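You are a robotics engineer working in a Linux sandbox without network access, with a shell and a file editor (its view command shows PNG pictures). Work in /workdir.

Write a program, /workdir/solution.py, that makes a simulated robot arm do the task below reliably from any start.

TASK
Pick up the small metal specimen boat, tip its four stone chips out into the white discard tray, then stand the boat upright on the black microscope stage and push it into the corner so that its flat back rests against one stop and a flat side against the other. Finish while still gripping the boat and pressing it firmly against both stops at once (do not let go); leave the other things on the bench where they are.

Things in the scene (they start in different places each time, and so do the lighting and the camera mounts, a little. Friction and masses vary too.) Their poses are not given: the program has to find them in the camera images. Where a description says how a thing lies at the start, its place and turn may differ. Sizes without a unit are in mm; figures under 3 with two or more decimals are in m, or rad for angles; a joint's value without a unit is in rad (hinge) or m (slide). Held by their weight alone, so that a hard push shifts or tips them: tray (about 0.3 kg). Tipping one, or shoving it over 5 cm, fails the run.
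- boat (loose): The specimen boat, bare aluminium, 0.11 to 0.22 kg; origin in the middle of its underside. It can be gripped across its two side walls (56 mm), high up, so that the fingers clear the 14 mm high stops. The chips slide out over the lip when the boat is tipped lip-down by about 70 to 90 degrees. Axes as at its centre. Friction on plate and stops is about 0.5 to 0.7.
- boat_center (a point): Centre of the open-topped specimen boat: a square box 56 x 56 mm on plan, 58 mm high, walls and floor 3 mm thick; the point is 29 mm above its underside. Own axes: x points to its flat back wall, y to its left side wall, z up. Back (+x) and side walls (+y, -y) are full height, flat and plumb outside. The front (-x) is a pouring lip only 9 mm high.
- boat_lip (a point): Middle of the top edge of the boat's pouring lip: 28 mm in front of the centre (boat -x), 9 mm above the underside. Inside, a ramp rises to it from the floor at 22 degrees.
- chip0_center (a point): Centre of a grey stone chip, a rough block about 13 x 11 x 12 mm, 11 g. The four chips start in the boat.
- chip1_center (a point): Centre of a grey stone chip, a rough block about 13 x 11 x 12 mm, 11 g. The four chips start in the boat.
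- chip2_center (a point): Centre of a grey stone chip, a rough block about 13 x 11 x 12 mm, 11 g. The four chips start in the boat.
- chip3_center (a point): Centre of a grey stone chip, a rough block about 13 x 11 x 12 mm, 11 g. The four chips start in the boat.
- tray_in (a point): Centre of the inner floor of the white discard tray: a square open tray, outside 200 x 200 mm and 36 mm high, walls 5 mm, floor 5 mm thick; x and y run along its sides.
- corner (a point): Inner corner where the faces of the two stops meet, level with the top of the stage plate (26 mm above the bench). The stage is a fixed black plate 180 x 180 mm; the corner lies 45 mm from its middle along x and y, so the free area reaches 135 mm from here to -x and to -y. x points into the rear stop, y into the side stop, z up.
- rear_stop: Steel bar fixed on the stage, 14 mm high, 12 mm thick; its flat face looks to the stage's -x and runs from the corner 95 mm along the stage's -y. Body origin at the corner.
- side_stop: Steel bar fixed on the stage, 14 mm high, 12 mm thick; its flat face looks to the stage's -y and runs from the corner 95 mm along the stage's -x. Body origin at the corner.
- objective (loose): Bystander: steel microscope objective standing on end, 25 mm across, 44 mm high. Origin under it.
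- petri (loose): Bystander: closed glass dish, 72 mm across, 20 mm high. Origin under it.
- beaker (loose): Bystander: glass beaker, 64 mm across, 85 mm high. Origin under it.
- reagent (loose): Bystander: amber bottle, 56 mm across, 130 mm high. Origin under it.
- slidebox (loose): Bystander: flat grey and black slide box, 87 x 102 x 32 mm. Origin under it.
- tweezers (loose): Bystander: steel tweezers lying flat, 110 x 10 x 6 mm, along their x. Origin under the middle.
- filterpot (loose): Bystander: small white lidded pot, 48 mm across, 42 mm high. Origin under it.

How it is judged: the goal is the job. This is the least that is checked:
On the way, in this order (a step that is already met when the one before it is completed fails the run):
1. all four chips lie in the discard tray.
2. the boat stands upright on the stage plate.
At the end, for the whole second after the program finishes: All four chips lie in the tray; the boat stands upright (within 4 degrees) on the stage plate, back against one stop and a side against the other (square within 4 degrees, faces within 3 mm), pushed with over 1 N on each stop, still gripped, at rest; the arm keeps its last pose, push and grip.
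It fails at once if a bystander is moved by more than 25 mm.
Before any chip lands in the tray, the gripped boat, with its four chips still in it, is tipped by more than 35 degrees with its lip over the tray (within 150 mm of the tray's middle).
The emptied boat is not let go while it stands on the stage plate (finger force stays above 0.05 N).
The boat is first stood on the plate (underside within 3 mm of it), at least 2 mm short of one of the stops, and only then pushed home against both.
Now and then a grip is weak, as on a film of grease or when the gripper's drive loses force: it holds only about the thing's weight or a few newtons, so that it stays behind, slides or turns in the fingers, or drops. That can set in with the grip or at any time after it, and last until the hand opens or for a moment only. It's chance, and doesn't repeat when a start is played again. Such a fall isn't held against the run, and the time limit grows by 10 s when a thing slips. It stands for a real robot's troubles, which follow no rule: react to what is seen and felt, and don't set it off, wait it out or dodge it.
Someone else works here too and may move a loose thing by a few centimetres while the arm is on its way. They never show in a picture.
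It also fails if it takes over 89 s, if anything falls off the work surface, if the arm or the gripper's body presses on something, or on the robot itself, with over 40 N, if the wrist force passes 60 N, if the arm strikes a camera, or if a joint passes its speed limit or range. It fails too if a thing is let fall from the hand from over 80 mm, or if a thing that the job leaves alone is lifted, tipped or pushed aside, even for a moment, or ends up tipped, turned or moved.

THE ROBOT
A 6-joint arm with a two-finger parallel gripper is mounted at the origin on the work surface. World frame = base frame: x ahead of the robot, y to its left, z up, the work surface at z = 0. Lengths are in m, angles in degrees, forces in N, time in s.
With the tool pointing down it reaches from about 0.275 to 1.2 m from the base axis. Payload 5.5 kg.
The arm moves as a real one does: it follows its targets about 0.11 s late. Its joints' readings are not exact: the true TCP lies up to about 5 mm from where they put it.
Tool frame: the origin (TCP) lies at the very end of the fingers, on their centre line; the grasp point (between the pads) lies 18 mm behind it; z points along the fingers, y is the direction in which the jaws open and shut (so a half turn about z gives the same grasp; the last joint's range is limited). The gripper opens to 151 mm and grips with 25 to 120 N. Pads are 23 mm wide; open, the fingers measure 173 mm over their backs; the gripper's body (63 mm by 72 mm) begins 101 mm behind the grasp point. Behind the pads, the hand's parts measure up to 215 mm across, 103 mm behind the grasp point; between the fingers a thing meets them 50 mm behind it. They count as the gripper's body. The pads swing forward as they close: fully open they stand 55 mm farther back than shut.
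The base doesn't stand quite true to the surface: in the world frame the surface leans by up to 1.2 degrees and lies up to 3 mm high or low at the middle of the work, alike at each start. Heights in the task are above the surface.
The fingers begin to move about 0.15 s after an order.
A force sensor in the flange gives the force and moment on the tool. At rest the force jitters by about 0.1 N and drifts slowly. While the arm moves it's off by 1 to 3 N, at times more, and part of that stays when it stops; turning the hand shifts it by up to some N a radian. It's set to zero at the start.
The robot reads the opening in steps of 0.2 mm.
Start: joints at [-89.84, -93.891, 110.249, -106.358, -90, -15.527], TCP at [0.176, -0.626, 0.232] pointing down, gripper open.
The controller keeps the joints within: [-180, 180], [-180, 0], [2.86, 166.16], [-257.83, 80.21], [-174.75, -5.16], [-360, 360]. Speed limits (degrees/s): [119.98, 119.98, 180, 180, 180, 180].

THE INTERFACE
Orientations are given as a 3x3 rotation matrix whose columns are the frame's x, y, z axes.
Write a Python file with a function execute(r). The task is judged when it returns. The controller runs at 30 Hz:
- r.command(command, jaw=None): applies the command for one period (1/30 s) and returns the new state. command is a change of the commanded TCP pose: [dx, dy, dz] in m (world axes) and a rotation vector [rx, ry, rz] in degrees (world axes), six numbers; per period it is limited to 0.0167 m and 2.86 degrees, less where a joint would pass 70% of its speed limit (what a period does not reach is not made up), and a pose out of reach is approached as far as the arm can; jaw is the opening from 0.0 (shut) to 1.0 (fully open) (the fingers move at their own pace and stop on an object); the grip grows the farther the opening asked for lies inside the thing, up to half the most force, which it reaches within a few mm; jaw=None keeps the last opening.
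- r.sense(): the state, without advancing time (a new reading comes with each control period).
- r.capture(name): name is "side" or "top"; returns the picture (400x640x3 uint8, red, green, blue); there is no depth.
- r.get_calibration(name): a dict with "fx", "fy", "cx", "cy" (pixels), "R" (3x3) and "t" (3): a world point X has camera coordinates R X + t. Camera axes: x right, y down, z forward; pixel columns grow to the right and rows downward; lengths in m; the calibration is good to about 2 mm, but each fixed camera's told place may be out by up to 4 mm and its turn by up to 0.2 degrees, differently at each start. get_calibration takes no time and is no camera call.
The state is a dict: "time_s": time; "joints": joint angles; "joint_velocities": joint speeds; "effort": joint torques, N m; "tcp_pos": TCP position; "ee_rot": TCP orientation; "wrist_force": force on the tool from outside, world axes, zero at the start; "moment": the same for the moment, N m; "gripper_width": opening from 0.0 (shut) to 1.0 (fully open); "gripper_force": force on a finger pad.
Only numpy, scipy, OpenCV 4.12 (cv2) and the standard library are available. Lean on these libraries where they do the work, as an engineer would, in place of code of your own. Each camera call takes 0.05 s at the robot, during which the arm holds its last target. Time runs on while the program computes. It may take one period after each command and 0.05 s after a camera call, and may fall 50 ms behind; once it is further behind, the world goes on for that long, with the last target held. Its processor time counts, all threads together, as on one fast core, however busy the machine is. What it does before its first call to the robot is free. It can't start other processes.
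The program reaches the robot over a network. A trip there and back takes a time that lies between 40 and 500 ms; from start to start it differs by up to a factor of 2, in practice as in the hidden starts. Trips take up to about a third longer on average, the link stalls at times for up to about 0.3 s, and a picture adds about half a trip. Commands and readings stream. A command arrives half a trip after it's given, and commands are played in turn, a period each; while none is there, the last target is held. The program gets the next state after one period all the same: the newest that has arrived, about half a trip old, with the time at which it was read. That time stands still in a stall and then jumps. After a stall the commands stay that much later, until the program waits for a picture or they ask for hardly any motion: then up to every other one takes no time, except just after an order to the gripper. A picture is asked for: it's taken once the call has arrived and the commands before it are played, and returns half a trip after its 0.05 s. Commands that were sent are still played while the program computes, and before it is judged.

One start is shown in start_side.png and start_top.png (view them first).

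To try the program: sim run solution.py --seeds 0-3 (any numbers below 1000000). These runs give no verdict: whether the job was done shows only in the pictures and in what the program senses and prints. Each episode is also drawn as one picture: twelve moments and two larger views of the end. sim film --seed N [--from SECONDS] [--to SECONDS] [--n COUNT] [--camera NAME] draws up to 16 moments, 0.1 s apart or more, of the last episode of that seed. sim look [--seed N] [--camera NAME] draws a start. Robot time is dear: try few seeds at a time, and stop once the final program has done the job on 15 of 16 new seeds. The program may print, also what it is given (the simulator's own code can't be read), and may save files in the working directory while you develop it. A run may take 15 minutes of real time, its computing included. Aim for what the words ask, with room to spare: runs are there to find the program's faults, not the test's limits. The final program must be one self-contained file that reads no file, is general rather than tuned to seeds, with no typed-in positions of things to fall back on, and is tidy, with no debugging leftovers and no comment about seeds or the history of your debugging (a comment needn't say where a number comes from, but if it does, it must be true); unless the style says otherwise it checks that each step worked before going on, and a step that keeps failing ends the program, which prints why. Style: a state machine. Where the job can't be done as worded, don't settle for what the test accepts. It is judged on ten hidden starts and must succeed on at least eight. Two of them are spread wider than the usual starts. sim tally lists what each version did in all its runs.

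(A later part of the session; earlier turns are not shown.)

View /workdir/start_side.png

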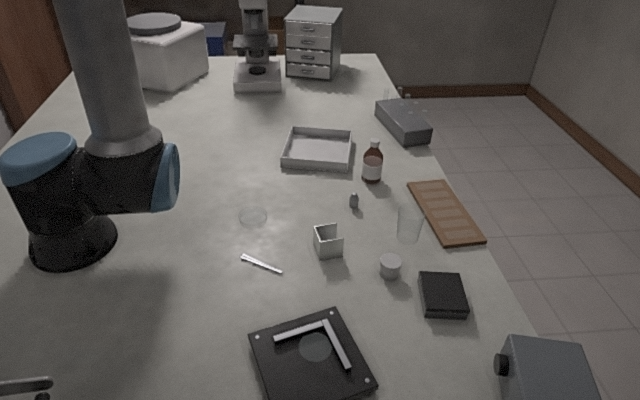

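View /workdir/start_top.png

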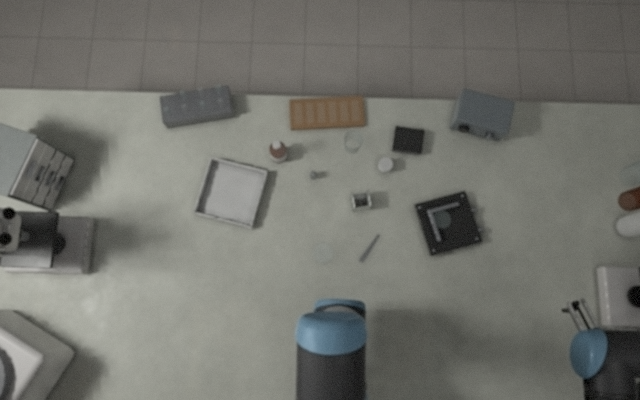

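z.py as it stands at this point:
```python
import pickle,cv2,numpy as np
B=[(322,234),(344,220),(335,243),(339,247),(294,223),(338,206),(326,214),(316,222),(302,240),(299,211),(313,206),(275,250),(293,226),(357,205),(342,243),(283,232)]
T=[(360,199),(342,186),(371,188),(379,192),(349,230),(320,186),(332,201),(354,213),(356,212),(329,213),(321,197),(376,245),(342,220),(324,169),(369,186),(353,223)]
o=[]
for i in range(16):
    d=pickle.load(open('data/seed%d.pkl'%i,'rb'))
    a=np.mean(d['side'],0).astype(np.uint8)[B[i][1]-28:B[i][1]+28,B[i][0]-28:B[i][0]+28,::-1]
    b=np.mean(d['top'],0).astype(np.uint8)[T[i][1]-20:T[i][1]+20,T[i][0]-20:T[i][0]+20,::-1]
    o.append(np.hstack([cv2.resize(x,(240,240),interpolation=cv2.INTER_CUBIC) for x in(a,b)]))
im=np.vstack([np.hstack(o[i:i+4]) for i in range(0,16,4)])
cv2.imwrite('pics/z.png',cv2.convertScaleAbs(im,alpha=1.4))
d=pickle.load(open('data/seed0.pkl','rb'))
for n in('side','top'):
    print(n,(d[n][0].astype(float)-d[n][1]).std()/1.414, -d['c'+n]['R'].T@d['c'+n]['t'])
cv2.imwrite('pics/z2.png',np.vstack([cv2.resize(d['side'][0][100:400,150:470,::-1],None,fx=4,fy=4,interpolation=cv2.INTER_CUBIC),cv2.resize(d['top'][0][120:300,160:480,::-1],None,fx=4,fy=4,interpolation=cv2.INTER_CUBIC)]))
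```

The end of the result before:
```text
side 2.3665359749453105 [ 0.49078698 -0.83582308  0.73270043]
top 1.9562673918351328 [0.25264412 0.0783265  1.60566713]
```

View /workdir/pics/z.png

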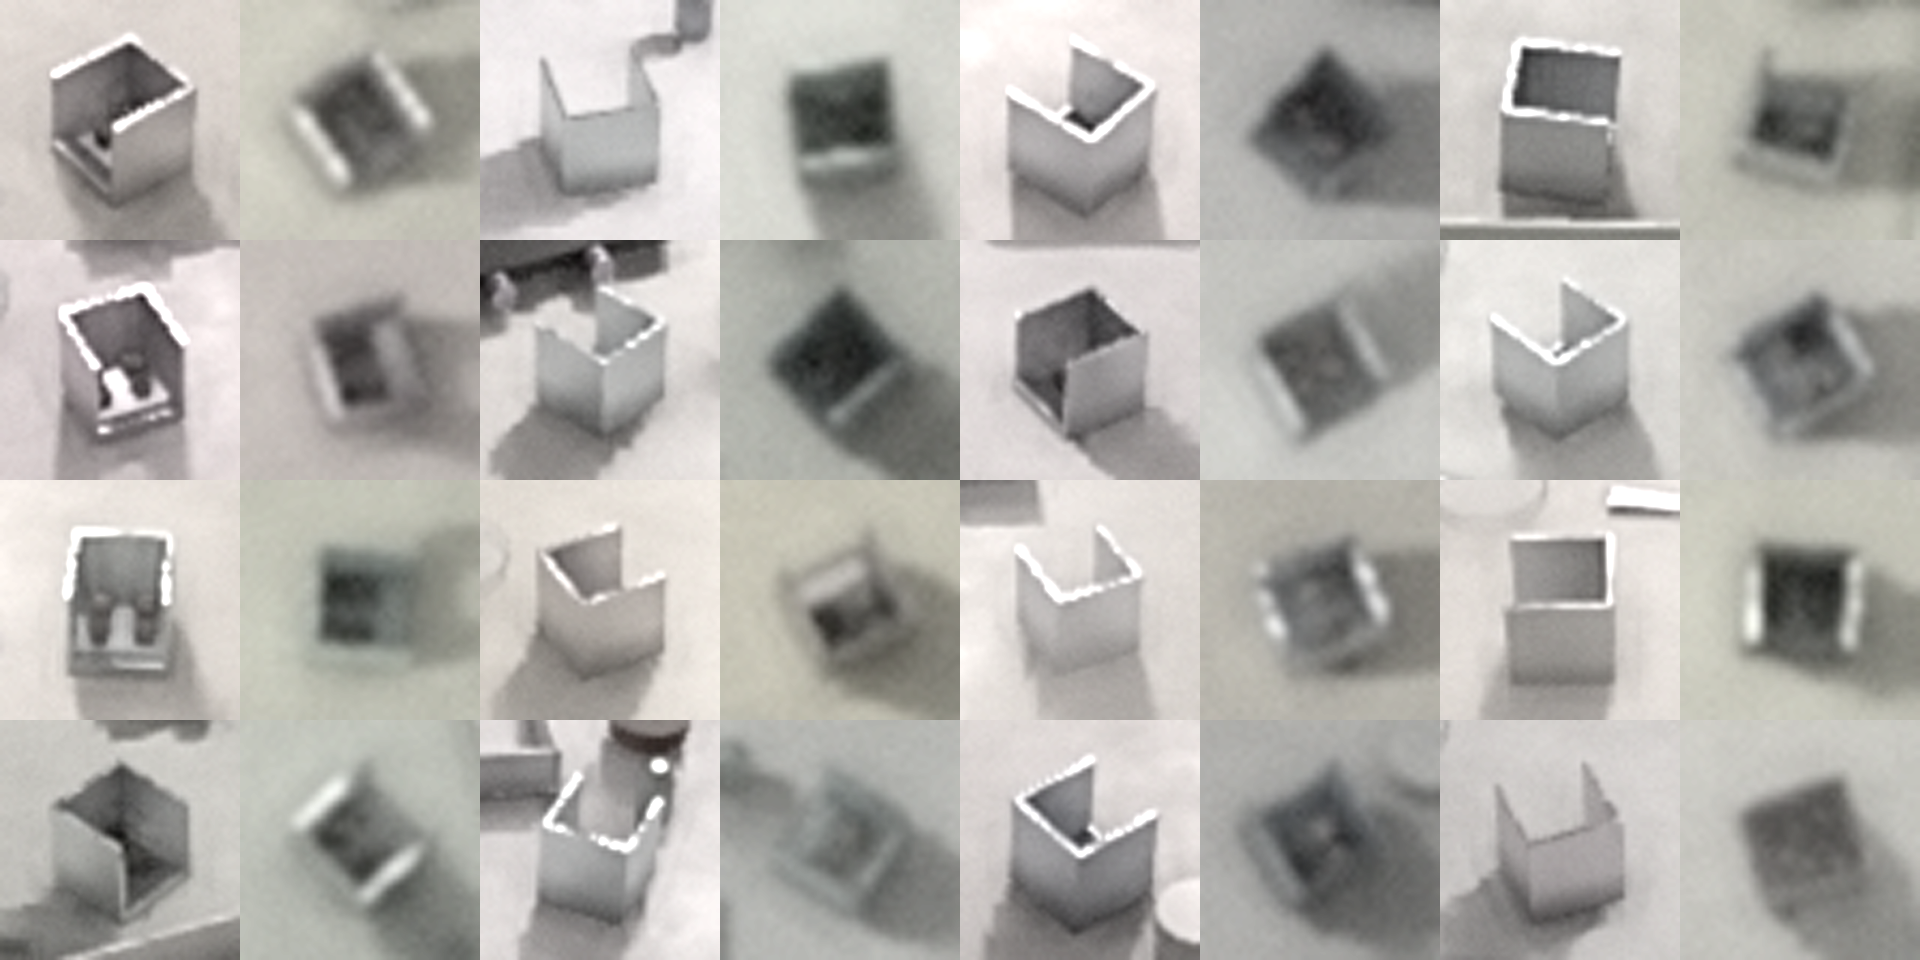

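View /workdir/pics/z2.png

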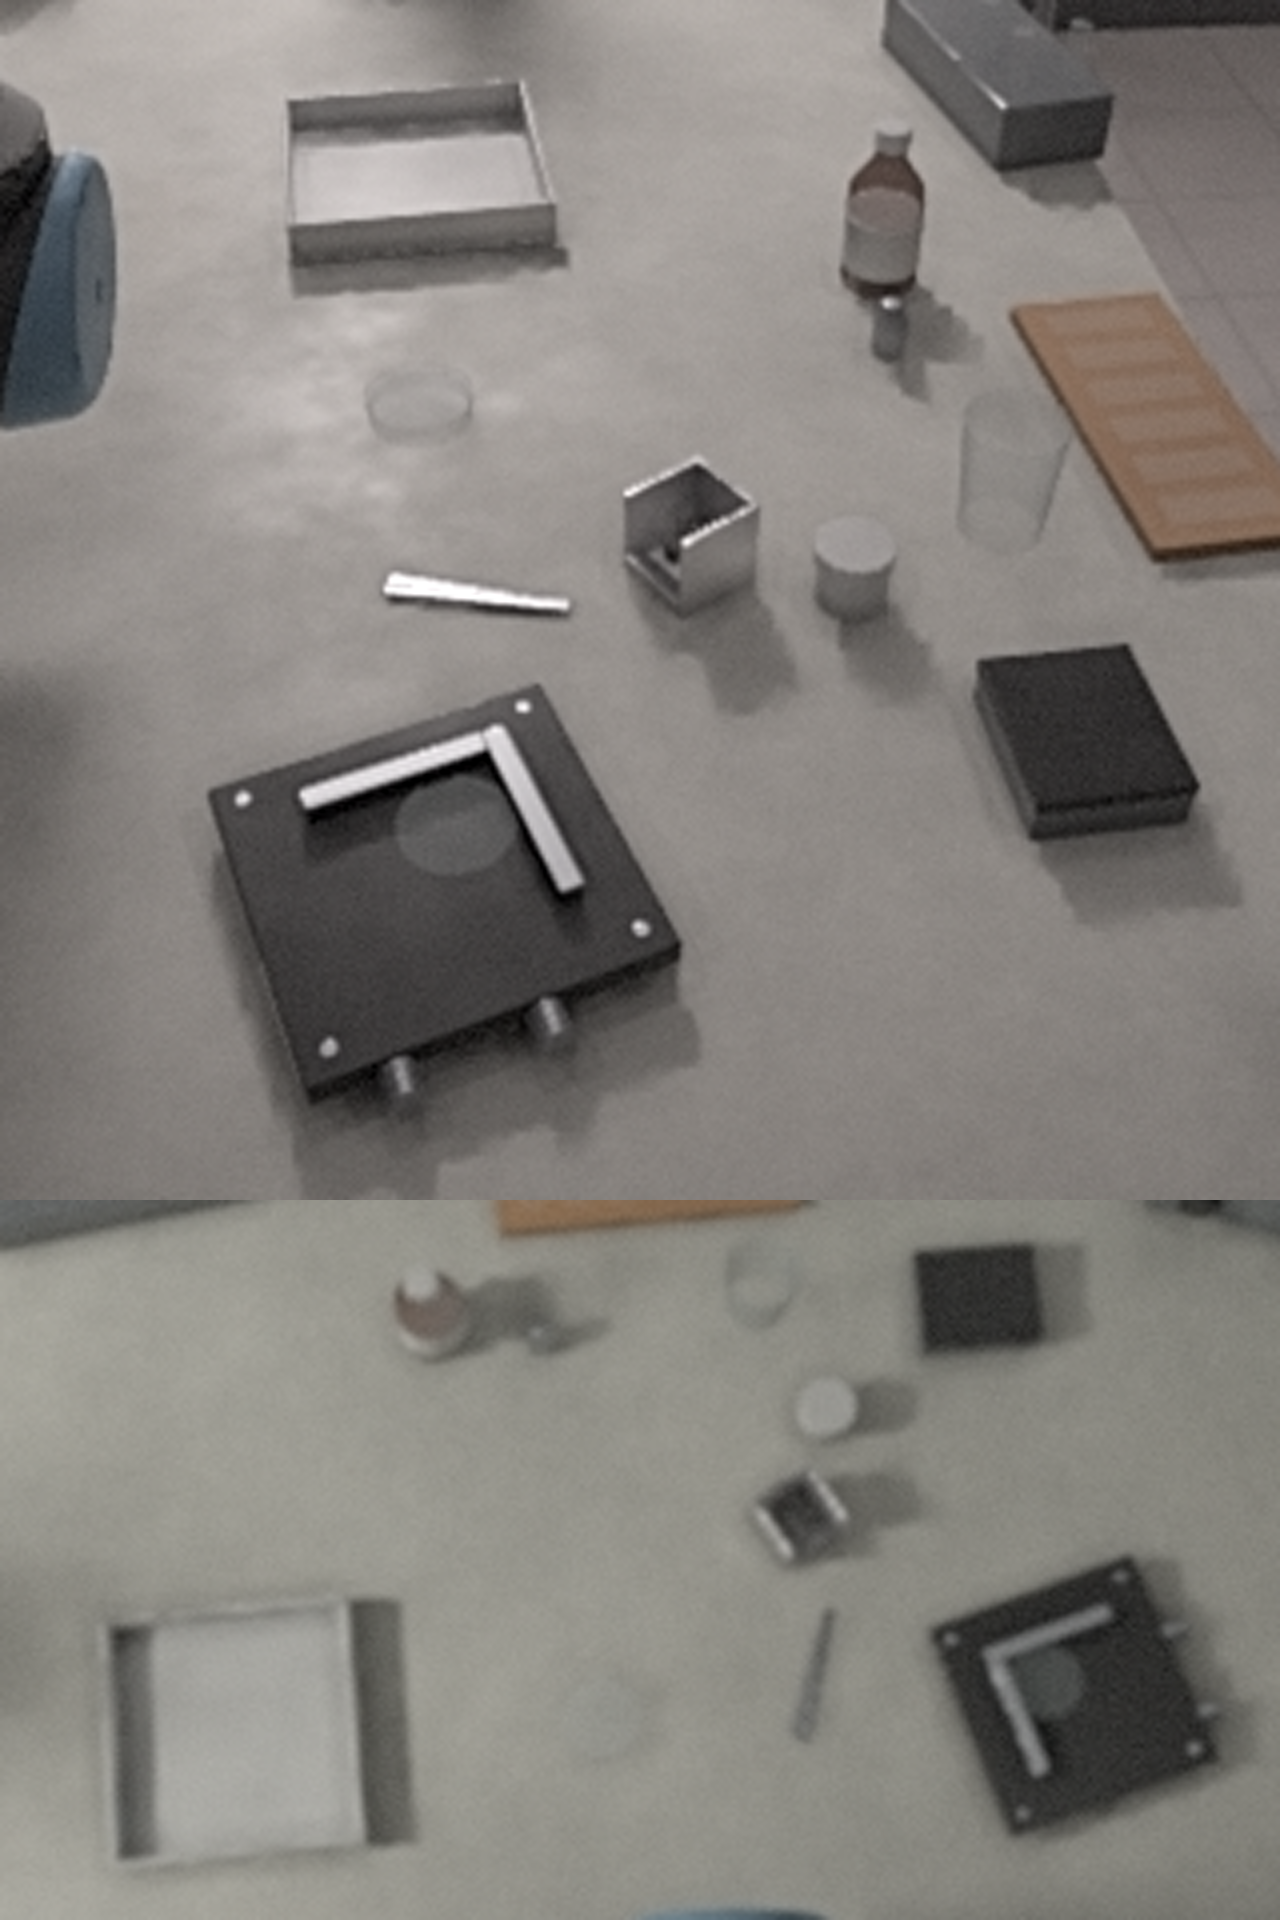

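```bash
cd /workdir; cat > kin.py <<'E'
import numpy as np, pickle
def fk(q,d,a):
    al=[np.pi/2,0,0,np.pi/2,-np.pi/2,0]
    T=np.diag([-1.,-1,1,1])
    for i in range(6):
        c,s=np.cos(q[i]),np.sin(q[i]);ca,sa=np.cos(al[i]),np.sin(al[i])
        T=T@np.array([[c,-s*ca,s*sa,a[i]*c],[s,c*ca,-c*sa,a[i]*s],[0,sa,ca,d[i]],[0,0,0,1]])
    return T
s=pickle.load(open('data/seed0.pkl','rb'))['s']
print(fk(np.radians(s['joints']),[.1807,0,0,.17415,.11985,.11655],[0,-.6127,-.57155,0,0,0]).round(4));print(s['tcp_pos'],s['ee_rot'].round(4))
E
python3 kin.py
cat > probe.py <<'E'
import numpy as np, pickle
from scipy.spatial.transform import Rotation as Ro
def execute(r):
    s=r.sense(); P=s['tcp_pos'].copy(); R=s['ee_rot'].copy(); log=[]; pics=[]
    def step(dp=np.zeros(3),dr=np.zeros(3),jaw=None):
        nonlocal P,R,s
        s=r.command(list(dp)+list(np.degrees(dr)),jaw); P=P+dp; R=Ro.from_rotvec(dr).as_matrix()@R
        log.append((P.copy(),R.copy(),s))
    def move(p,Rg,T,jaw=None):
        p0=P.copy(); rv=Ro.from_matrix(Rg@R.T).as_rotvec(); n=int(T*30); u=np.linspace(0,1,n+1);u=u*u*(3-2*u)
        for d in np.diff(u): step((np.array(p)-p0)*d,rv*d,jaw)
    def wait(n,jaw=None):
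        for _ in range(n): step(jaw=jaw)
    def touch(name):
        wait(12); f0=s['wrist_force'].copy()
        while s['wrist_force'][2]-f0[2]<4 and P[2]>-0.03: step(np.array([0,0,-0.0003]))
        wait(10); a=(P[2],s['tcp_pos'][2],s['wrist_force'][2]-f0[2])
        step(np.array([0,0,0.0007]));wait(10); b=(P[2],s['tcp_pos'][2],s['wrist_force'][2]-f0[2])
        print(name,s['tcp_pos'].round(4),np.round(a,4),np.round(b,4),s['gripper_width'],s['time_s'])
        move(P+[0,0,.015],R,.4)
    D=np.array([[0,-1,0],[-1,0,0],[0,0,-1.]])
    move([.33,-.45,.1],D,2,0.0); move([.33,-.45,.02],D,1); touch('a')
    move([.33,-.45,.2],D,1);move([.72,-.45,.2],D,2);move([.72,-.45,.02],D,1);touch('b')
    move([.72,-.45,.2],D,1);move([.7,.5,.2],D,3.5);move([.7,.5,.02],D,1);touch('c')
    move([.7,.5,.15],D,1);move([.33,.55,.15],D,2);move([.33,.55,.02],D,1);touch('d')
    move([.33,.55,.2],D,1);move([.4,-.2,.2],D,3);move([.33,-.1,.02],D,1);touch('e')
    for w in (56,90):
        wait(20,w/151);touch('w%d'%w)
        pics.append((s,r.capture('side'),r.capture('top')))
    move([.45,-.3,.15],D,1.5)
    for w in (56,90,151):
        wait(25,w/151);pics.append((s,r.capture('side'),r.capture('top')))
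    move(P,Ro.from_rotvec([0,0,np.pi/2]).as_matrix()@D,2,56/151);wait(10);pics.append((s,r.capture('side'),r.capture('top')))
    pickle.dump((log,pics,r.get_calibration('side'),r.get_calibration('top')),open('/workdir/data/probe.pkl','wb'))
E
sim run probe.py --seeds 0; ls pics
```

```text
[[-0.9627 -0.2704 -0.      0.1759]
 [-0.2704  0.9627  0.     -0.6262]
 [ 0.      0.     -1.      0.5145]
 [ 0.      0.      0.      1.    ]]
[ 0.17574749 -0.62580233  0.23200744] [[ 0.2704 -0.9627 -0.    ]
 [-0.9627 -0.2704  0.    ]
 [-0.      0.     -1.    ]]
seed 0: stopped at 5.16 s: the force at the wrist passed 60 N (5.16 s)
  peaks (forces smoothed over 0.04 s; joint_speed as a share of its limit): {'wrist_N': 60.13, 'joint_speed': 0.14}
seed 0 drawn, picture: /workdir/pics/film_19_0.png
1 run
all_side0.png
all_side1.png
all_top0.png
all_top1.png
film_19_0.png
look_1.png
z.png
z2.png
```

View /workdir/pics/film_19_0.png

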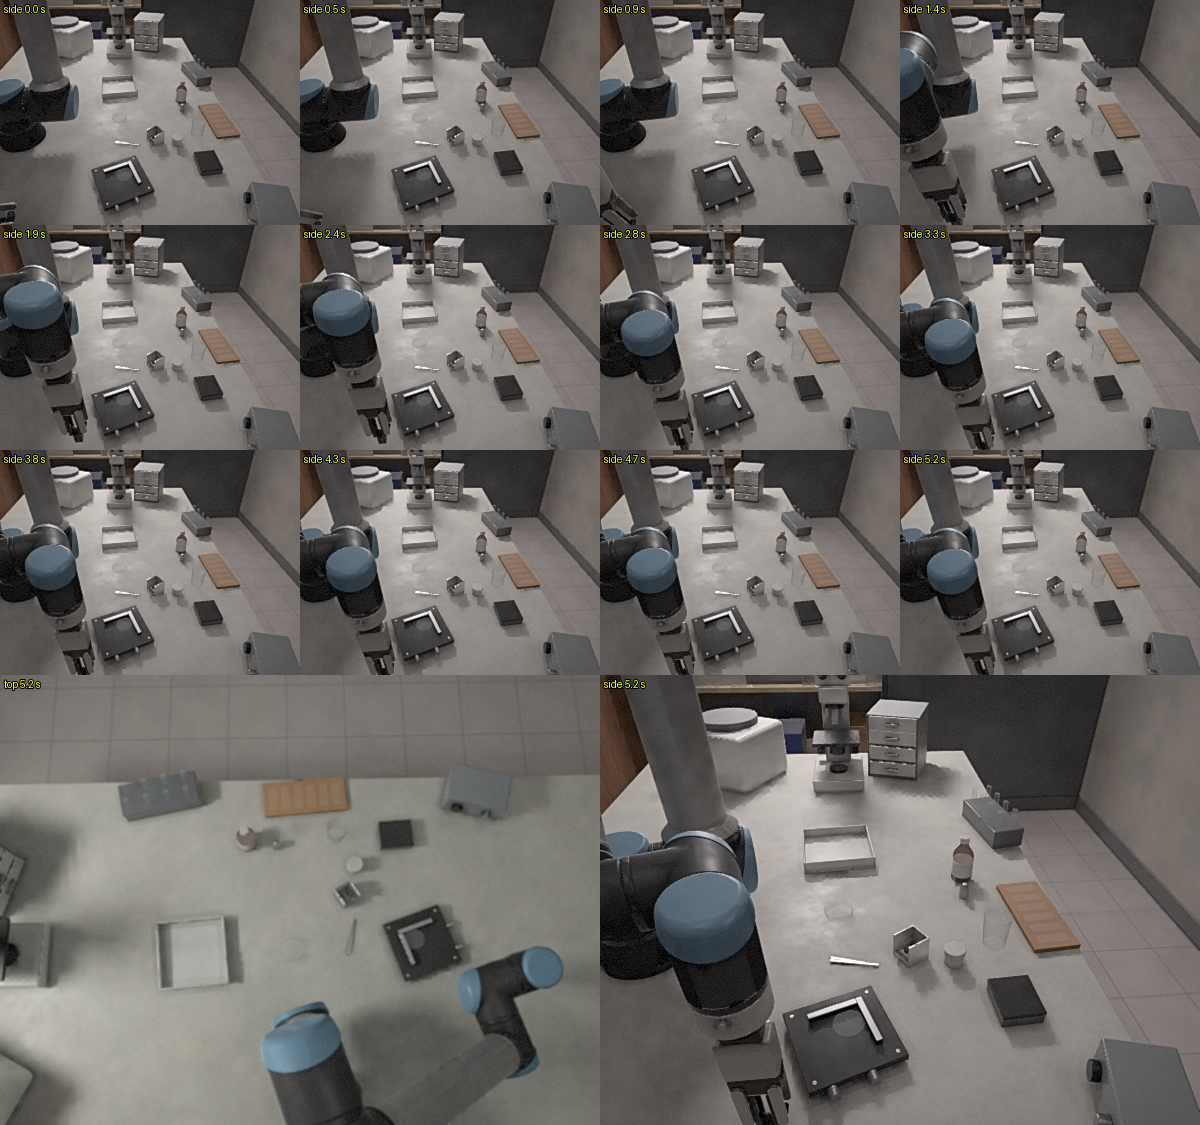

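```bash
cd /workdir; cat > vis.py <<'E'
import numpy as np, cv2
from scipy.optimize import minimize
from scipy.spatial.transform import Rotation
cv2.setNumThreads(1)
MM = 1e-3
BENCH = (0.0, 0.0, 0.0)
N_BINS = 12

def bench_z(xy):
    xy = np.asarray(xy)
    return BENCH[0] + BENCH[1]*xy[..., 0] + BENCH[2]*xy[..., 1]

def rot(axis, angle):
    return Rotation.from_euler(axis, angle).as_matrix()

class Pose:
    def __init__(self, p, R):
        self.p, self.R = np.array(p, float), np.array(R, float)
    def __matmul__(self, o):
        return Pose(self.p + self.R @ o.p, self.R @ o.R)
    def inv(self):
        return Pose(-self.R.T @ self.p, self.R.T)
    def apply(self, pts):
        return np.asarray(pts) @ self.R.T + self.p
    def moved(self, d):
        return Pose(self.p + d, self.R)
    @property
    def yaw(self):
        return np.arctan2(self.R[1, 0], self.R[0, 0])

def on_bench(x, y, yaw, z=0.0):
    lean = Rotation.from_rotvec([BENCH[2], -BENCH[1], 0]).as_matrix()
    return Pose([x, y, bench_z([x, y]) + z], lean @ rot('z', yaw))

def unblocked(pts, eye, boxes):
    """True for points whose line to the eye misses all boxes (low corner, high corner)."""
    if len(boxes) == 0:
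        return np.ones(len(pts), bool)
    ray = (eye - pts)[:, None, None] + 1e-12
    t = (boxes[None] - pts[:, None, None]) / ray
    near, far = t.min(2).max(2), t.max(2).min(2)
    return ~((near < far) & (far > 0)).any(1)

class Wire:
    def __init__(self, lines, boxes, spacing):
        pts, tangents = [], []
        for a, b in np.array(lines, float):
            length = np.linalg.norm(b - a)
            n = max(1, round(length / spacing))
            pts += [a + (b - a) * (i + .5) / n for i in range(n)]
            tangents += [(b - a) / length] * n
        self.pts, self.tangents = np.array(pts) * MM, np.array(tangents)
        self.boxes = np.array(boxes, float).reshape(-1, 2, 3) * MM
    def outline(self, eye):
        seen = unblocked(self.pts, eye, self.boxes)
        return self.pts[seen], self.tangents[seen]

class Round:
    """Upright cylinder."""
    def __init__(self, radius, height, clear=False):
        self.radius, self.height, self.clear = radius*MM, height*MM, clear
    def outline(self, eye):
        a = np.arctan2(eye[1], eye[0]) + np.linspace(0, 2*np.pi, 24, endpoint=False)
        ring = np.c_[np.cos(a), np.sin(a), 0*a] * self.radius
        along = np.c_[-np.sin(a), np.cos(a), 0*a]
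        foot = np.ones(24, bool) if self.clear else ring @ eye > 0
        n = int(self.height/(np.pi*self.radius/12))
        up = np.outer((np.arange(n)+.5)/n, [0, 0, self.height])
        pts = np.vstack([ring + [0, 0, self.height], ring[foot], ring[6] + up, ring[18] + up])
        return pts, np.vstack([along, along[foot], np.tile([0, 0, 1.], (2*n, 1))])

def square(h, z):
    c = [(h, h, z), (-h, h, z), (-h, -h, z), (h, -h, z)]
    return [(c[i], c[(i+1) % 4]) for i in range(4)]
def posts(h, z0, z1):
    return [((x, y, z0), (x, y, z1)) for x in (h, -h) for y in (h, -h)]

BOAT = Wire([((-28, s*26.5, 29), (26.5, s*26.5, 29)) for s in (1, -1)] + [((26.5, -26.5, 29), (26.5, 26.5, 29))]
    + [((28, s*28, -29), (28, s*28, 29)) for s in (1, -1)] + [((-28, s*27, -29), (-28, s*27, 29)) for s in (1, -1)]
    + [((25, s*25, -26), (25, s*25, 29)) for s in (1, -1)]
    + square(28, -29) + [((-27, -25, -20), (-27, 25, -20))],
    [((-27, 26, -28), (27, 27, 28)), ((-27, -27, -28), (27, -26, 28)), ((26, -27, -28), (27, 27, 28)),
     ((-27, -27, -28), (27, 27, -27)), ((-27.5, -27, -28), (-26.5, 27, -21))], 6)
CUBE = Wire(square(27, 29) + square(28, -29) + posts(28, -29, 29), [((-26, -26, -28), (26, 26, 28))], 9)
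TRAY = Wire(square(97.5, 36) + square(100, 0) + square(95, 5) + posts(100, 0, 36),
    [((-98, -98, 1), (98, 98, 4))] + [((s*97.5-1, -98, 1), (s*97.5+1, 98, 35)) for s in (1, -1)]
    + [((-98, s*97.5-1, 1), (98, s*97.5+1, 35)) for s in (1, -1)], 14)
def loop(c): return [(c[i], c[(i+1) % len(c)]) for i in range(len(c))]
STAGE = Wire(square(90, 26) + loop([(45, 45, 40), (-50, 45, 40), (-50, 57, 40), (57, 57, 40), (57, -50, 40), (45, -50, 40)]), [], 12)
SLIDEBOX = Wire(loop([(43.5, 51, 32), (-43.5, 51, 32), (-43.5, -51, 32), (43.5, -51, 32)])+loop([(43.5, 51, 0), (-43.5, 51, 0), (-43.5, -51, 0), (43.5, -51, 0)]), [((-42, -50, 1), (42, 50, 31))], 12)

class View:
    def __init__(self, frames, cal, sigma):
        self.rgb = np.mean(frames, 0, dtype=np.float32)
        self.K = np.array([[cal['fx'], 0, cal['cx']], [0, cal['fy'], cal['cy']], [0, 0, 1]])
        self.R, self.t = np.array(cal['R']), np.array(cal['t'])
        self.gray = np.log(cv2.cvtColor(self.rgb, cv2.COLOR_RGB2GRAY) + 20)
        g = cv2.GaussianBlur(self.gray, (0, 0), sigma)
        gx, gy = (cv2.Sobel(g, -1, *d, scale=1/8) for d in ((1, 0), (0, 1)))
        gxx, gxy, gyy = (cv2.Sobel(g, -1, *d, scale=(sigma+.5)/4) for d in ((2, 0), (1, 1), (0, 2)))
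        e = []
        for a in np.arange(N_BINS) * np.pi / N_BINS:
            c, s = float(np.cos(a)), float(np.sin(a))
            e.append(cv2.magnitude(c*gx + s*gy, c*c*gxx + 2*c*s*gxy + s*s*gyy))
        total = e[0] + e[N_BINS//2]
        level = 0.012 + 0.5*total + 0.5*cv2.GaussianBlur(total, (0, 0), 2.0)
        self.edges = np.vstack([(e[i] - 0.7*e[i - N_BINS//2]) / level for i in range(N_BINS)])
    @property
    def eye(self):
        return -self.R.T @ self.t
    def project(self, pts):
        h = (np.asarray(pts) @ self.R.T + self.t) @ self.K.T
        return h[..., :2] / h[..., 2:]
    def lift(self, uv, z):
        ray = np.c_[np.atleast_2d(uv), np.ones(len(np.atleast_2d(uv)))] @ np.linalg.inv(self.K).T @ self.R
        eye = self.eye
        k = (bench_z(eye) + z - eye[2]) / (ray @ [-BENCH[1], -BENCH[2], 1])
        return eye + ray * k[:, None]
    def plan(self, image, z):
        pass

class Outline:
    """What one view sees of a model near one pose."""
    def __init__(self, view, model, pose, hand=None):
        pts, tangents = model.outline(pose.inv().apply(view.eye))
        world = pose.apply(pts)
        uv = view.project(world)
        d = (view.project(pose.apply(pts + tangents*MM)) - uv)
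        h, w = view.gray.shape
        keep = (uv > 3).all(1) & (uv < [w-4, h-4]).all(1)
        self.view, self.pts = view, pts[keep]
        length = np.linalg.norm(d[keep], axis=1)
        scale = view.K[0,0]*MM/np.linalg.norm(pose.p-view.eye)
        self.weight = (length/scale).astype(np.float32)
        self.row = (np.round(np.arctan2(d[keep, 0], -d[keep, 1]) / np.pi * N_BINS) % N_BINS * h).astype(np.float32)
    def total(self, pose, shifts=np.zeros((1, 3))):
        v = self.view
        if not len(self.pts): return np.zeros(len(shifts))
        a = ((pose.apply(self.pts) @ v.R.T + v.t) @ v.K.T).astype(np.float32)
        b = (shifts @ v.R.T @ v.K.T).astype(np.float32)
        depth = b[:, 2:] + a[:, 2]
        x = (b[:, :1] + a[:, 0]) / depth
        y = np.clip((b[:, 1:2] + a[:, 1]) / depth, 0, v.gray.shape[0]-1) + self.row
        return cv2.remap(v.edges, x, y, cv2.INTER_LINEAR) @ self.weight

def bench_grid(reach, step):
    a = np.arange(-round(reach/step), round(reach/step)+1)*step
    xy = np.stack(np.meshgrid(a, a), -1).reshape(-1, 2)
    return np.c_[xy, bench_z(xy) - BENCH[0]]

def match(views, model, pose, shifts=np.zeros((1, 3))):
    outs = [Outline(v, model, pose) for v in views]
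    return sum(o.total(pose, shifts) for o in outs) / max(1, sum(o.weight.sum() for o in outs))

def search(views, model, poses, shifts):
    best = (-np.inf, None)
    for pose in poses:
        s = match(views, model, pose, shifts)
        if s.max() > best[0]:
            best = (s.max(), pose.moved(shifts[s.argmax()]))
    return best

def refine(views, model, pose_of, steps):
    outs = [Outline(v, model, pose_of(np.zeros(len(steps)))) for v in views]
    w = max(1, sum(o.weight.sum() for o in outs))
    def cost(u):
        pose = pose_of(u*steps)
        return -sum(o.total(pose)[0] for o in outs) / w
    n = len(steps)
    res = minimize(cost, np.zeros(n), method='Nelder-Mead', options=dict(initial_simplex=np.vstack([np.zeros(n), np.eye(n)]), xatol=.05, fatol=1e-3, maxfev=50*n))
    return -res.fun, pose_of(res.x*steps)

def slide(pose):
    def f(u):
        return Pose(pose.p + [u[0], u[1], BENCH[1]*u[0] + BENCH[2]*u[1] + (u[3] if len(u) > 3 else 0)], rot('z', u[2]) @ pose.R)
    return f
E
cat > t1.py <<'E'
from vis import *
import pickle,time
from scipy.ndimage import maximum_filter
def draw(views,items,box=((150,100,470,400),(160,120,480,300)),k=3):
    o=[]
    for v,b in zip(views,box):
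        im=cv2.resize(np.clip(v.rgb*1.3,0,255).astype(np.uint8)[b[1]:b[3],b[0]:b[2],::-1],None,fx=k,fy=k,interpolation=cv2.INTER_CUBIC)
        for m,p in items:
            for u in v.project(p.apply(Outline(v,m,p).pts)):
                cv2.circle(im,tuple(np.round((u-b[:2]+.5)*k-.5).astype(int)),1,(0,0,255),-1)
        o.append(im)
    return np.vstack(o)
def load(i):
    d=pickle.load(open('data/seed%d.pkl'%i,'rb'))
    return View(d['side'],d['cside'],.6),View(d['top'],d['ctop'],1.0)
if __name__=='__main__':
  T=[(360,199),(342,186),(371,188),(379,192),(349,230),(320,186),(332,201),(354,213),(356,212),(329,213),(321,197),(376,245),(342,220),(324,169),(369,186),(353,223)]
  rows=[];ims=[]
  for i in range(16):
    t0=time.time();V=load(i);side,top=V;t1=time.time()
    items=[]
    for m,name in((TRAY,'tray'),(STAGE,'stage')):
        best=max((search([top],m,[on_bench(.57,y,a) for a in np.radians(np.arange(-45,45,4))],bench_grid(.2,.006)) for y in(-.35,.35)),key=lambda b:b[0])
        s,p=refine([top],m,slide(best[1]),np.array([.003,.003,.02]))
        s2,p2=search([side],m,[p],bench_grid(.024,.002))
        s2,p2=refine([side],m,slide(p2),np.array([.003,.003,.02]))
        s3,p3=refine(V,m,slide(p),np.array([.003,.003,.02,.004]))
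        print(i,name,round(s,2),round(s2,2),p.p.round(3),((p2.p-p.p)*1e3).round(1),np.degrees([p.yaw,p2.yaw]).round(1),round(s3,2),p3.p.round(4))
        items.append((m,p2)); rows.append((*p.p[:2],*p2.p[:2],*side.eye,*top.eye,36e-3,name=='tray'))
    t2=time.time()
    c=top.lift(T[i],.03)[0]
    res=[]
    for k in range(4):
        s,p=search([side],BOAT,[on_bench(c[0],c[1],a+k*np.pi/2,.029) for a in np.radians(np.arange(-45,45,5))],bench_grid(.02,.002))
        res.append(refine([side],BOAT,slide(p),np.array([.002,.002,.05])))
    res.sort(key=lambda b:-b[0]);p=res[0][1]
    st,pt=search([top],BOAT,[p],bench_grid(.016,.001))
    print(i,'boat',[(round(s,2),round(np.degrees(p.yaw))) for s,p in res],p.p.round(3),round(st,2),((p.p-pt.p)*1e3).round(1),np.round([t1-t0,t2-t1,time.time()-t2],2))
    items.append((BOAT,p)); ims.append(draw(V,items,k=2))
  np.save('data/rows.npy',rows)
  cv2.imwrite('pics/z.png',np.vstack([np.hstack(ims[i:i+3]) for i in (0,3)]))
E
python3 t1.py 2>&1 | sed 's/np.float[0-9]*//g'
```

View /workdir/pics/z.png

```text
0 tray 0.7 0.79 [0.426 0.392 0.   ] [-7.   3.2  0. ] [4.2 4.6] 0.72 [0.4191 0.3912 0.0023]
0 stage 0.7 0.87 [ 0.444 -0.281  0.   ] [-7.6 -3.1  0. ] [19.2 18.8] 0.77 [ 4.373e-01 -2.833e-01 -2.000e-04]
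0 boat [((0.6), 32), ((0.52), -57), ((0.51), 124), ((0.5), -145)] [ 0.587 -0.067  0.029] 0.47 [-2.  2.  0.] [0.06 0.49 0.05]
1 tray 0.63 0.74 [0.576 0.371 0.   ] [ 2.5 -8.   0. ] [17.8 16.2] 0.66 [ 0.5778  0.3711 -0.0057]
1 stage 0.78 0.96 [ 0.474 -0.286  0.   ] [  0.9 -11.7   0. ] [-8.9 -9.2] 0.69 [ 0.4767 -0.2854  0.0031]
1 boat [((0.64), -85), ((0.58), -174), ((0.55), 96), ((0.54), 5)] [ 0.637 -0.013  0.029] 0.59 [  2. -13.   0.] [0.06 0.34 0.04]
2 tray 0.8 0.75 [0.411 0.262 0.   ] [-5.8  6.7  0. ] [9.4 8.2] 0.76 [0.4083 0.2613 0.0056]
2 stage 0.75 0.89 [ 0.457 -0.231  0.   ] [-7.4  2.5  0. ] [7.6 7.3] 0.8 [ 0.4503 -0.2309  0.0027]
2 boat [((0.62), -45), ((0.62), -45), ((0.53), 136), ((0.52), 45)] [ 0.617 -0.108  0.029] 0.46 [-2.  0.  0.] [0.03 0.31 0.04]
3 tray 0.73 0.83 [ 0.584 -0.29   0.   ] [-0.4 12.7  0. ] [-6.2 -6.8] 0.65 [ 0.5825 -0.2904 -0.0019]
3 stage 0.69 0.7 [0.455 0.243 0.   ] [5.7 0.3 0. ] [10.7 10.5] 0.69 [ 0.4612  0.2451 -0.0022]
3 boat [((0.67), -17), ((0.67), -108), ((0.66), 164), ((0.62), 74)] [ 0.604 -0.104  0.029] 0.49 [6. 0. 0.] [0.03 0.33 0.04]
4 tray 0.68 0.76 [ 0.587 -0.289  0.   ] [5.  7.5 0. ] [-13.1 -12.2] 0.66 [ 0.5864 -0.2866  0.0083]
4 stage 0.72 0.74 [0.54  0.241 0.   ] [-1.8 -2.6  0. ] [18.  17.9] 0.72 [ 0.5389  0.2403 -0.0014]
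4 boat [((0.59), 110), ((0.54), -160), ((0.53), 21), ((0.53), -68)] [ 0.499 -0.022  0.029] 0.44 [-4.  7.  0.] [0.02 0.31 0.04]
5 tray 0.72 0.8 [ 0.606 -0.365  0.   ] [3.3 9.2 0. ] [-15.  -15.3] 0.68 [ 0.6065 -0.3655 -0.0036]
5 stage 0.68 0.81 [0.601 0.269 0.   ] [-0.4  4.7  0. ] [15.5 15. ] 0.74 [0.5996 0.2691 0.0033]
5 boat [((0.56), -51), ((0.52), -139), ((0.51), 130), ((0.5), 39)] [0.629 0.064 0.029] 0.58 [3. 1. 0.] [0.02 0.31 0.04]
6 tray 0.82 0.81 [0.629 0.313 0.   ] [-2.4  5.2  0. ] [ 0.2 -0.7] 0.81 [0.6274 0.3126 0.004 ]
6 stage 0.74 0.87 [ 0.478 -0.318  0.   ] [-3.7  4.   0. ] [14.9 14.2] 0.8 [ 0.4754 -0.3164  0.0036]
6 boat [((0.66), 30), ((0.6), -61), ((0.58), -150), ((0.58), 119)] [0.592 0.029 0.029] 0.55 [3. 7. 0.] [0.02 0.33 0.04]
7 tray 0.67 0.71 [0.413 0.396 0.   ] [-7.4  7.2  0. ] [-14.8 -14.2] 0.67 [0.4105 0.3942 0.005 ]
7 stage 0.75 0.84 [ 0.537 -0.353  0.   ] [-4.9  0.6  0. ] [17.  16.2] 0.78 [ 0.5328 -0.3548  0.0033]
7 boat [((0.58), -56), ((0.54), 125), ((0.53), -143), ((0.53), 37)] [ 0.549 -0.022  0.029] 0.46 [-1.  9.  0.] [0.02 0.32 0.04]
8 tray 0.71 0.76 [0.587 0.322 0.   ] [-8.5 -3.7  0. ] [-7.3 -6.6] 0.71 [ 0.579   0.3234 -0.0035]
8 stage 0.84 1.05 [ 0.451 -0.383  0.   ] [-5.1 -3.1  0. ] [-4.  -4.8] 0.92 [ 0.4462 -0.3848 -0.0024]
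8 boat [((0.66), 83), ((0.57), -5), ((0.56), 177), ((0.49), -97)] [ 0.536 -0.062  0.029] 0.5 [-8.  3.  0.] [0.02 0.32 0.04]
9 tray 0.72 0.77 [ 0.526 -0.386  0.   ] [-5.6  2.3  0. ] [16.5 16.3] 0.69 [ 0.5251 -0.3854  0.0034]
9 stage 0.71 0.8 [0.543 0.351 0.   ] [-11.4   5.3   0. ] [2. 1.] 0.65 [0.5419 0.3506 0.0042]
9 boat [((0.61), -155), ((0.54), 114), ((0.54), 25), ((0.51), -66)] [0.543 0.039 0.029] 0.42 [3. 7. 0.] [0.02 0.32 0.04]
10 tray 0.75 0.72 [ 0.532 -0.319  0.   ] [-1.8 15.2  0. ] [15.7 15.7] 0.64 [ 5.336e-01 -3.184e-01  3.000e-04]
10 stage 0.77 0.82 [0.47  0.285 0.   ] [-6.2 10.1  0. ] [4.  3.5] 0.78 [0.4646 0.2832 0.0078]
10 boat [((0.57), -69), ((0.48), 25), ((0.47), -154), ((0.45), 116)] [0.578 0.063 0.029] 0.45 [ 2. 12.  0.] [0.02 0.32 0.04]
11 tray 0.78 0.79 [ 0.596 -0.381  0.   ] [ 3.5 12.8  0. ] [-1.  -0.9] 0.72 [ 0.5991 -0.3815 -0.0034]
11 stage 0.72 0.78 [0.481 0.195 0.   ] [2.6 8.9 0. ] [12.4 11.2] 0.72 [0.4831 0.1948 0.0009]
11 boat [((0.81), 1), ((0.8), -88), ((0.77), -178), ((0.74), 92)] [ 0.448 -0.099  0.029] 0.57 [ 5. 14.  0.] [0.02 0.31 0.05]
12 tray 0.77 0.72 [ 0.56  -0.193  0.   ] [-6.2 10.3  0. ] [13.1 12.9] 0.7 [ 0.5546 -0.1918  0.0105]
12 stage 0.71 0.78 [0.616 0.252 0.   ] [-8.   1.5  0. ] [14.3 14.5] 0.72 [0.6082 0.2506 0.0025]
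12 boat [((0.62), 129), ((0.61), 129), ((0.53), -50), ((0.51), 40)] [ 0.513 -0.003  0.029] 0.44 [-4.  3.  0.] [0.02 0.31 0.04]
13 tray 0.82 0.79 [0.582 0.249 0.   ] [-8.   4.2  0. ] [ 0.8 -0. ] 0.76 [0.5746 0.2487 0.0037]
13 stage 0.77 0.88 [ 0.589 -0.289  0.   ] [-8.4 -0.2  0. ] [3.6 3.5] 0.67 [ 5.893e-01 -2.887e-01  4.000e-04]
13 boat [((0.54), -125), ((0.47), 146), ((0.47), 58), ((0.46), -34)] [0.685 0.059 0.029] 0.41 [-3.  0.  0.] [0.02 0.3  0.04]
14 tray 0.83 0.81 [0.416 0.276 0.   ] [-1.5 -2.1  0. ] [-2.9 -2.9] 0.82 [ 0.4151  0.2767 -0.0016]
14 stage 0.74 0.84 [ 0.527 -0.319  0.   ] [-1.4 -5.3  0. ] [15.4 14.8] 0.78 [ 0.5254 -0.321  -0.0043]
14 boat [((0.63), -151), ((0.55), 117), ((0.53), 30), ((0.51), -60)] [ 0.626 -0.096  0.029] 0.39 [ 4. -4.  0.] [0.02 0.31 0.04]
15 tray 0.74 0.73 [0.504 0.462 0.   ] [-0.2 -4.1  0. ] [15.7 14.7] 0.73 [ 0.5049  0.463  -0.0027]
15 stage 0.81 0.9 [ 0.443 -0.237  0.   ] [-3.6 -1.5  0. ] [4.1 2.9] 0.84 [ 0.4391 -0.2379 -0.0013]
15 boat [((0.64), -72), ((0.56), -162), ((0.54), 19), ((0.52), 110)] [ 0.499 -0.025  0.029] 0.52 [ 0. -1.  0.] [0.02 0.32 0.04]
```

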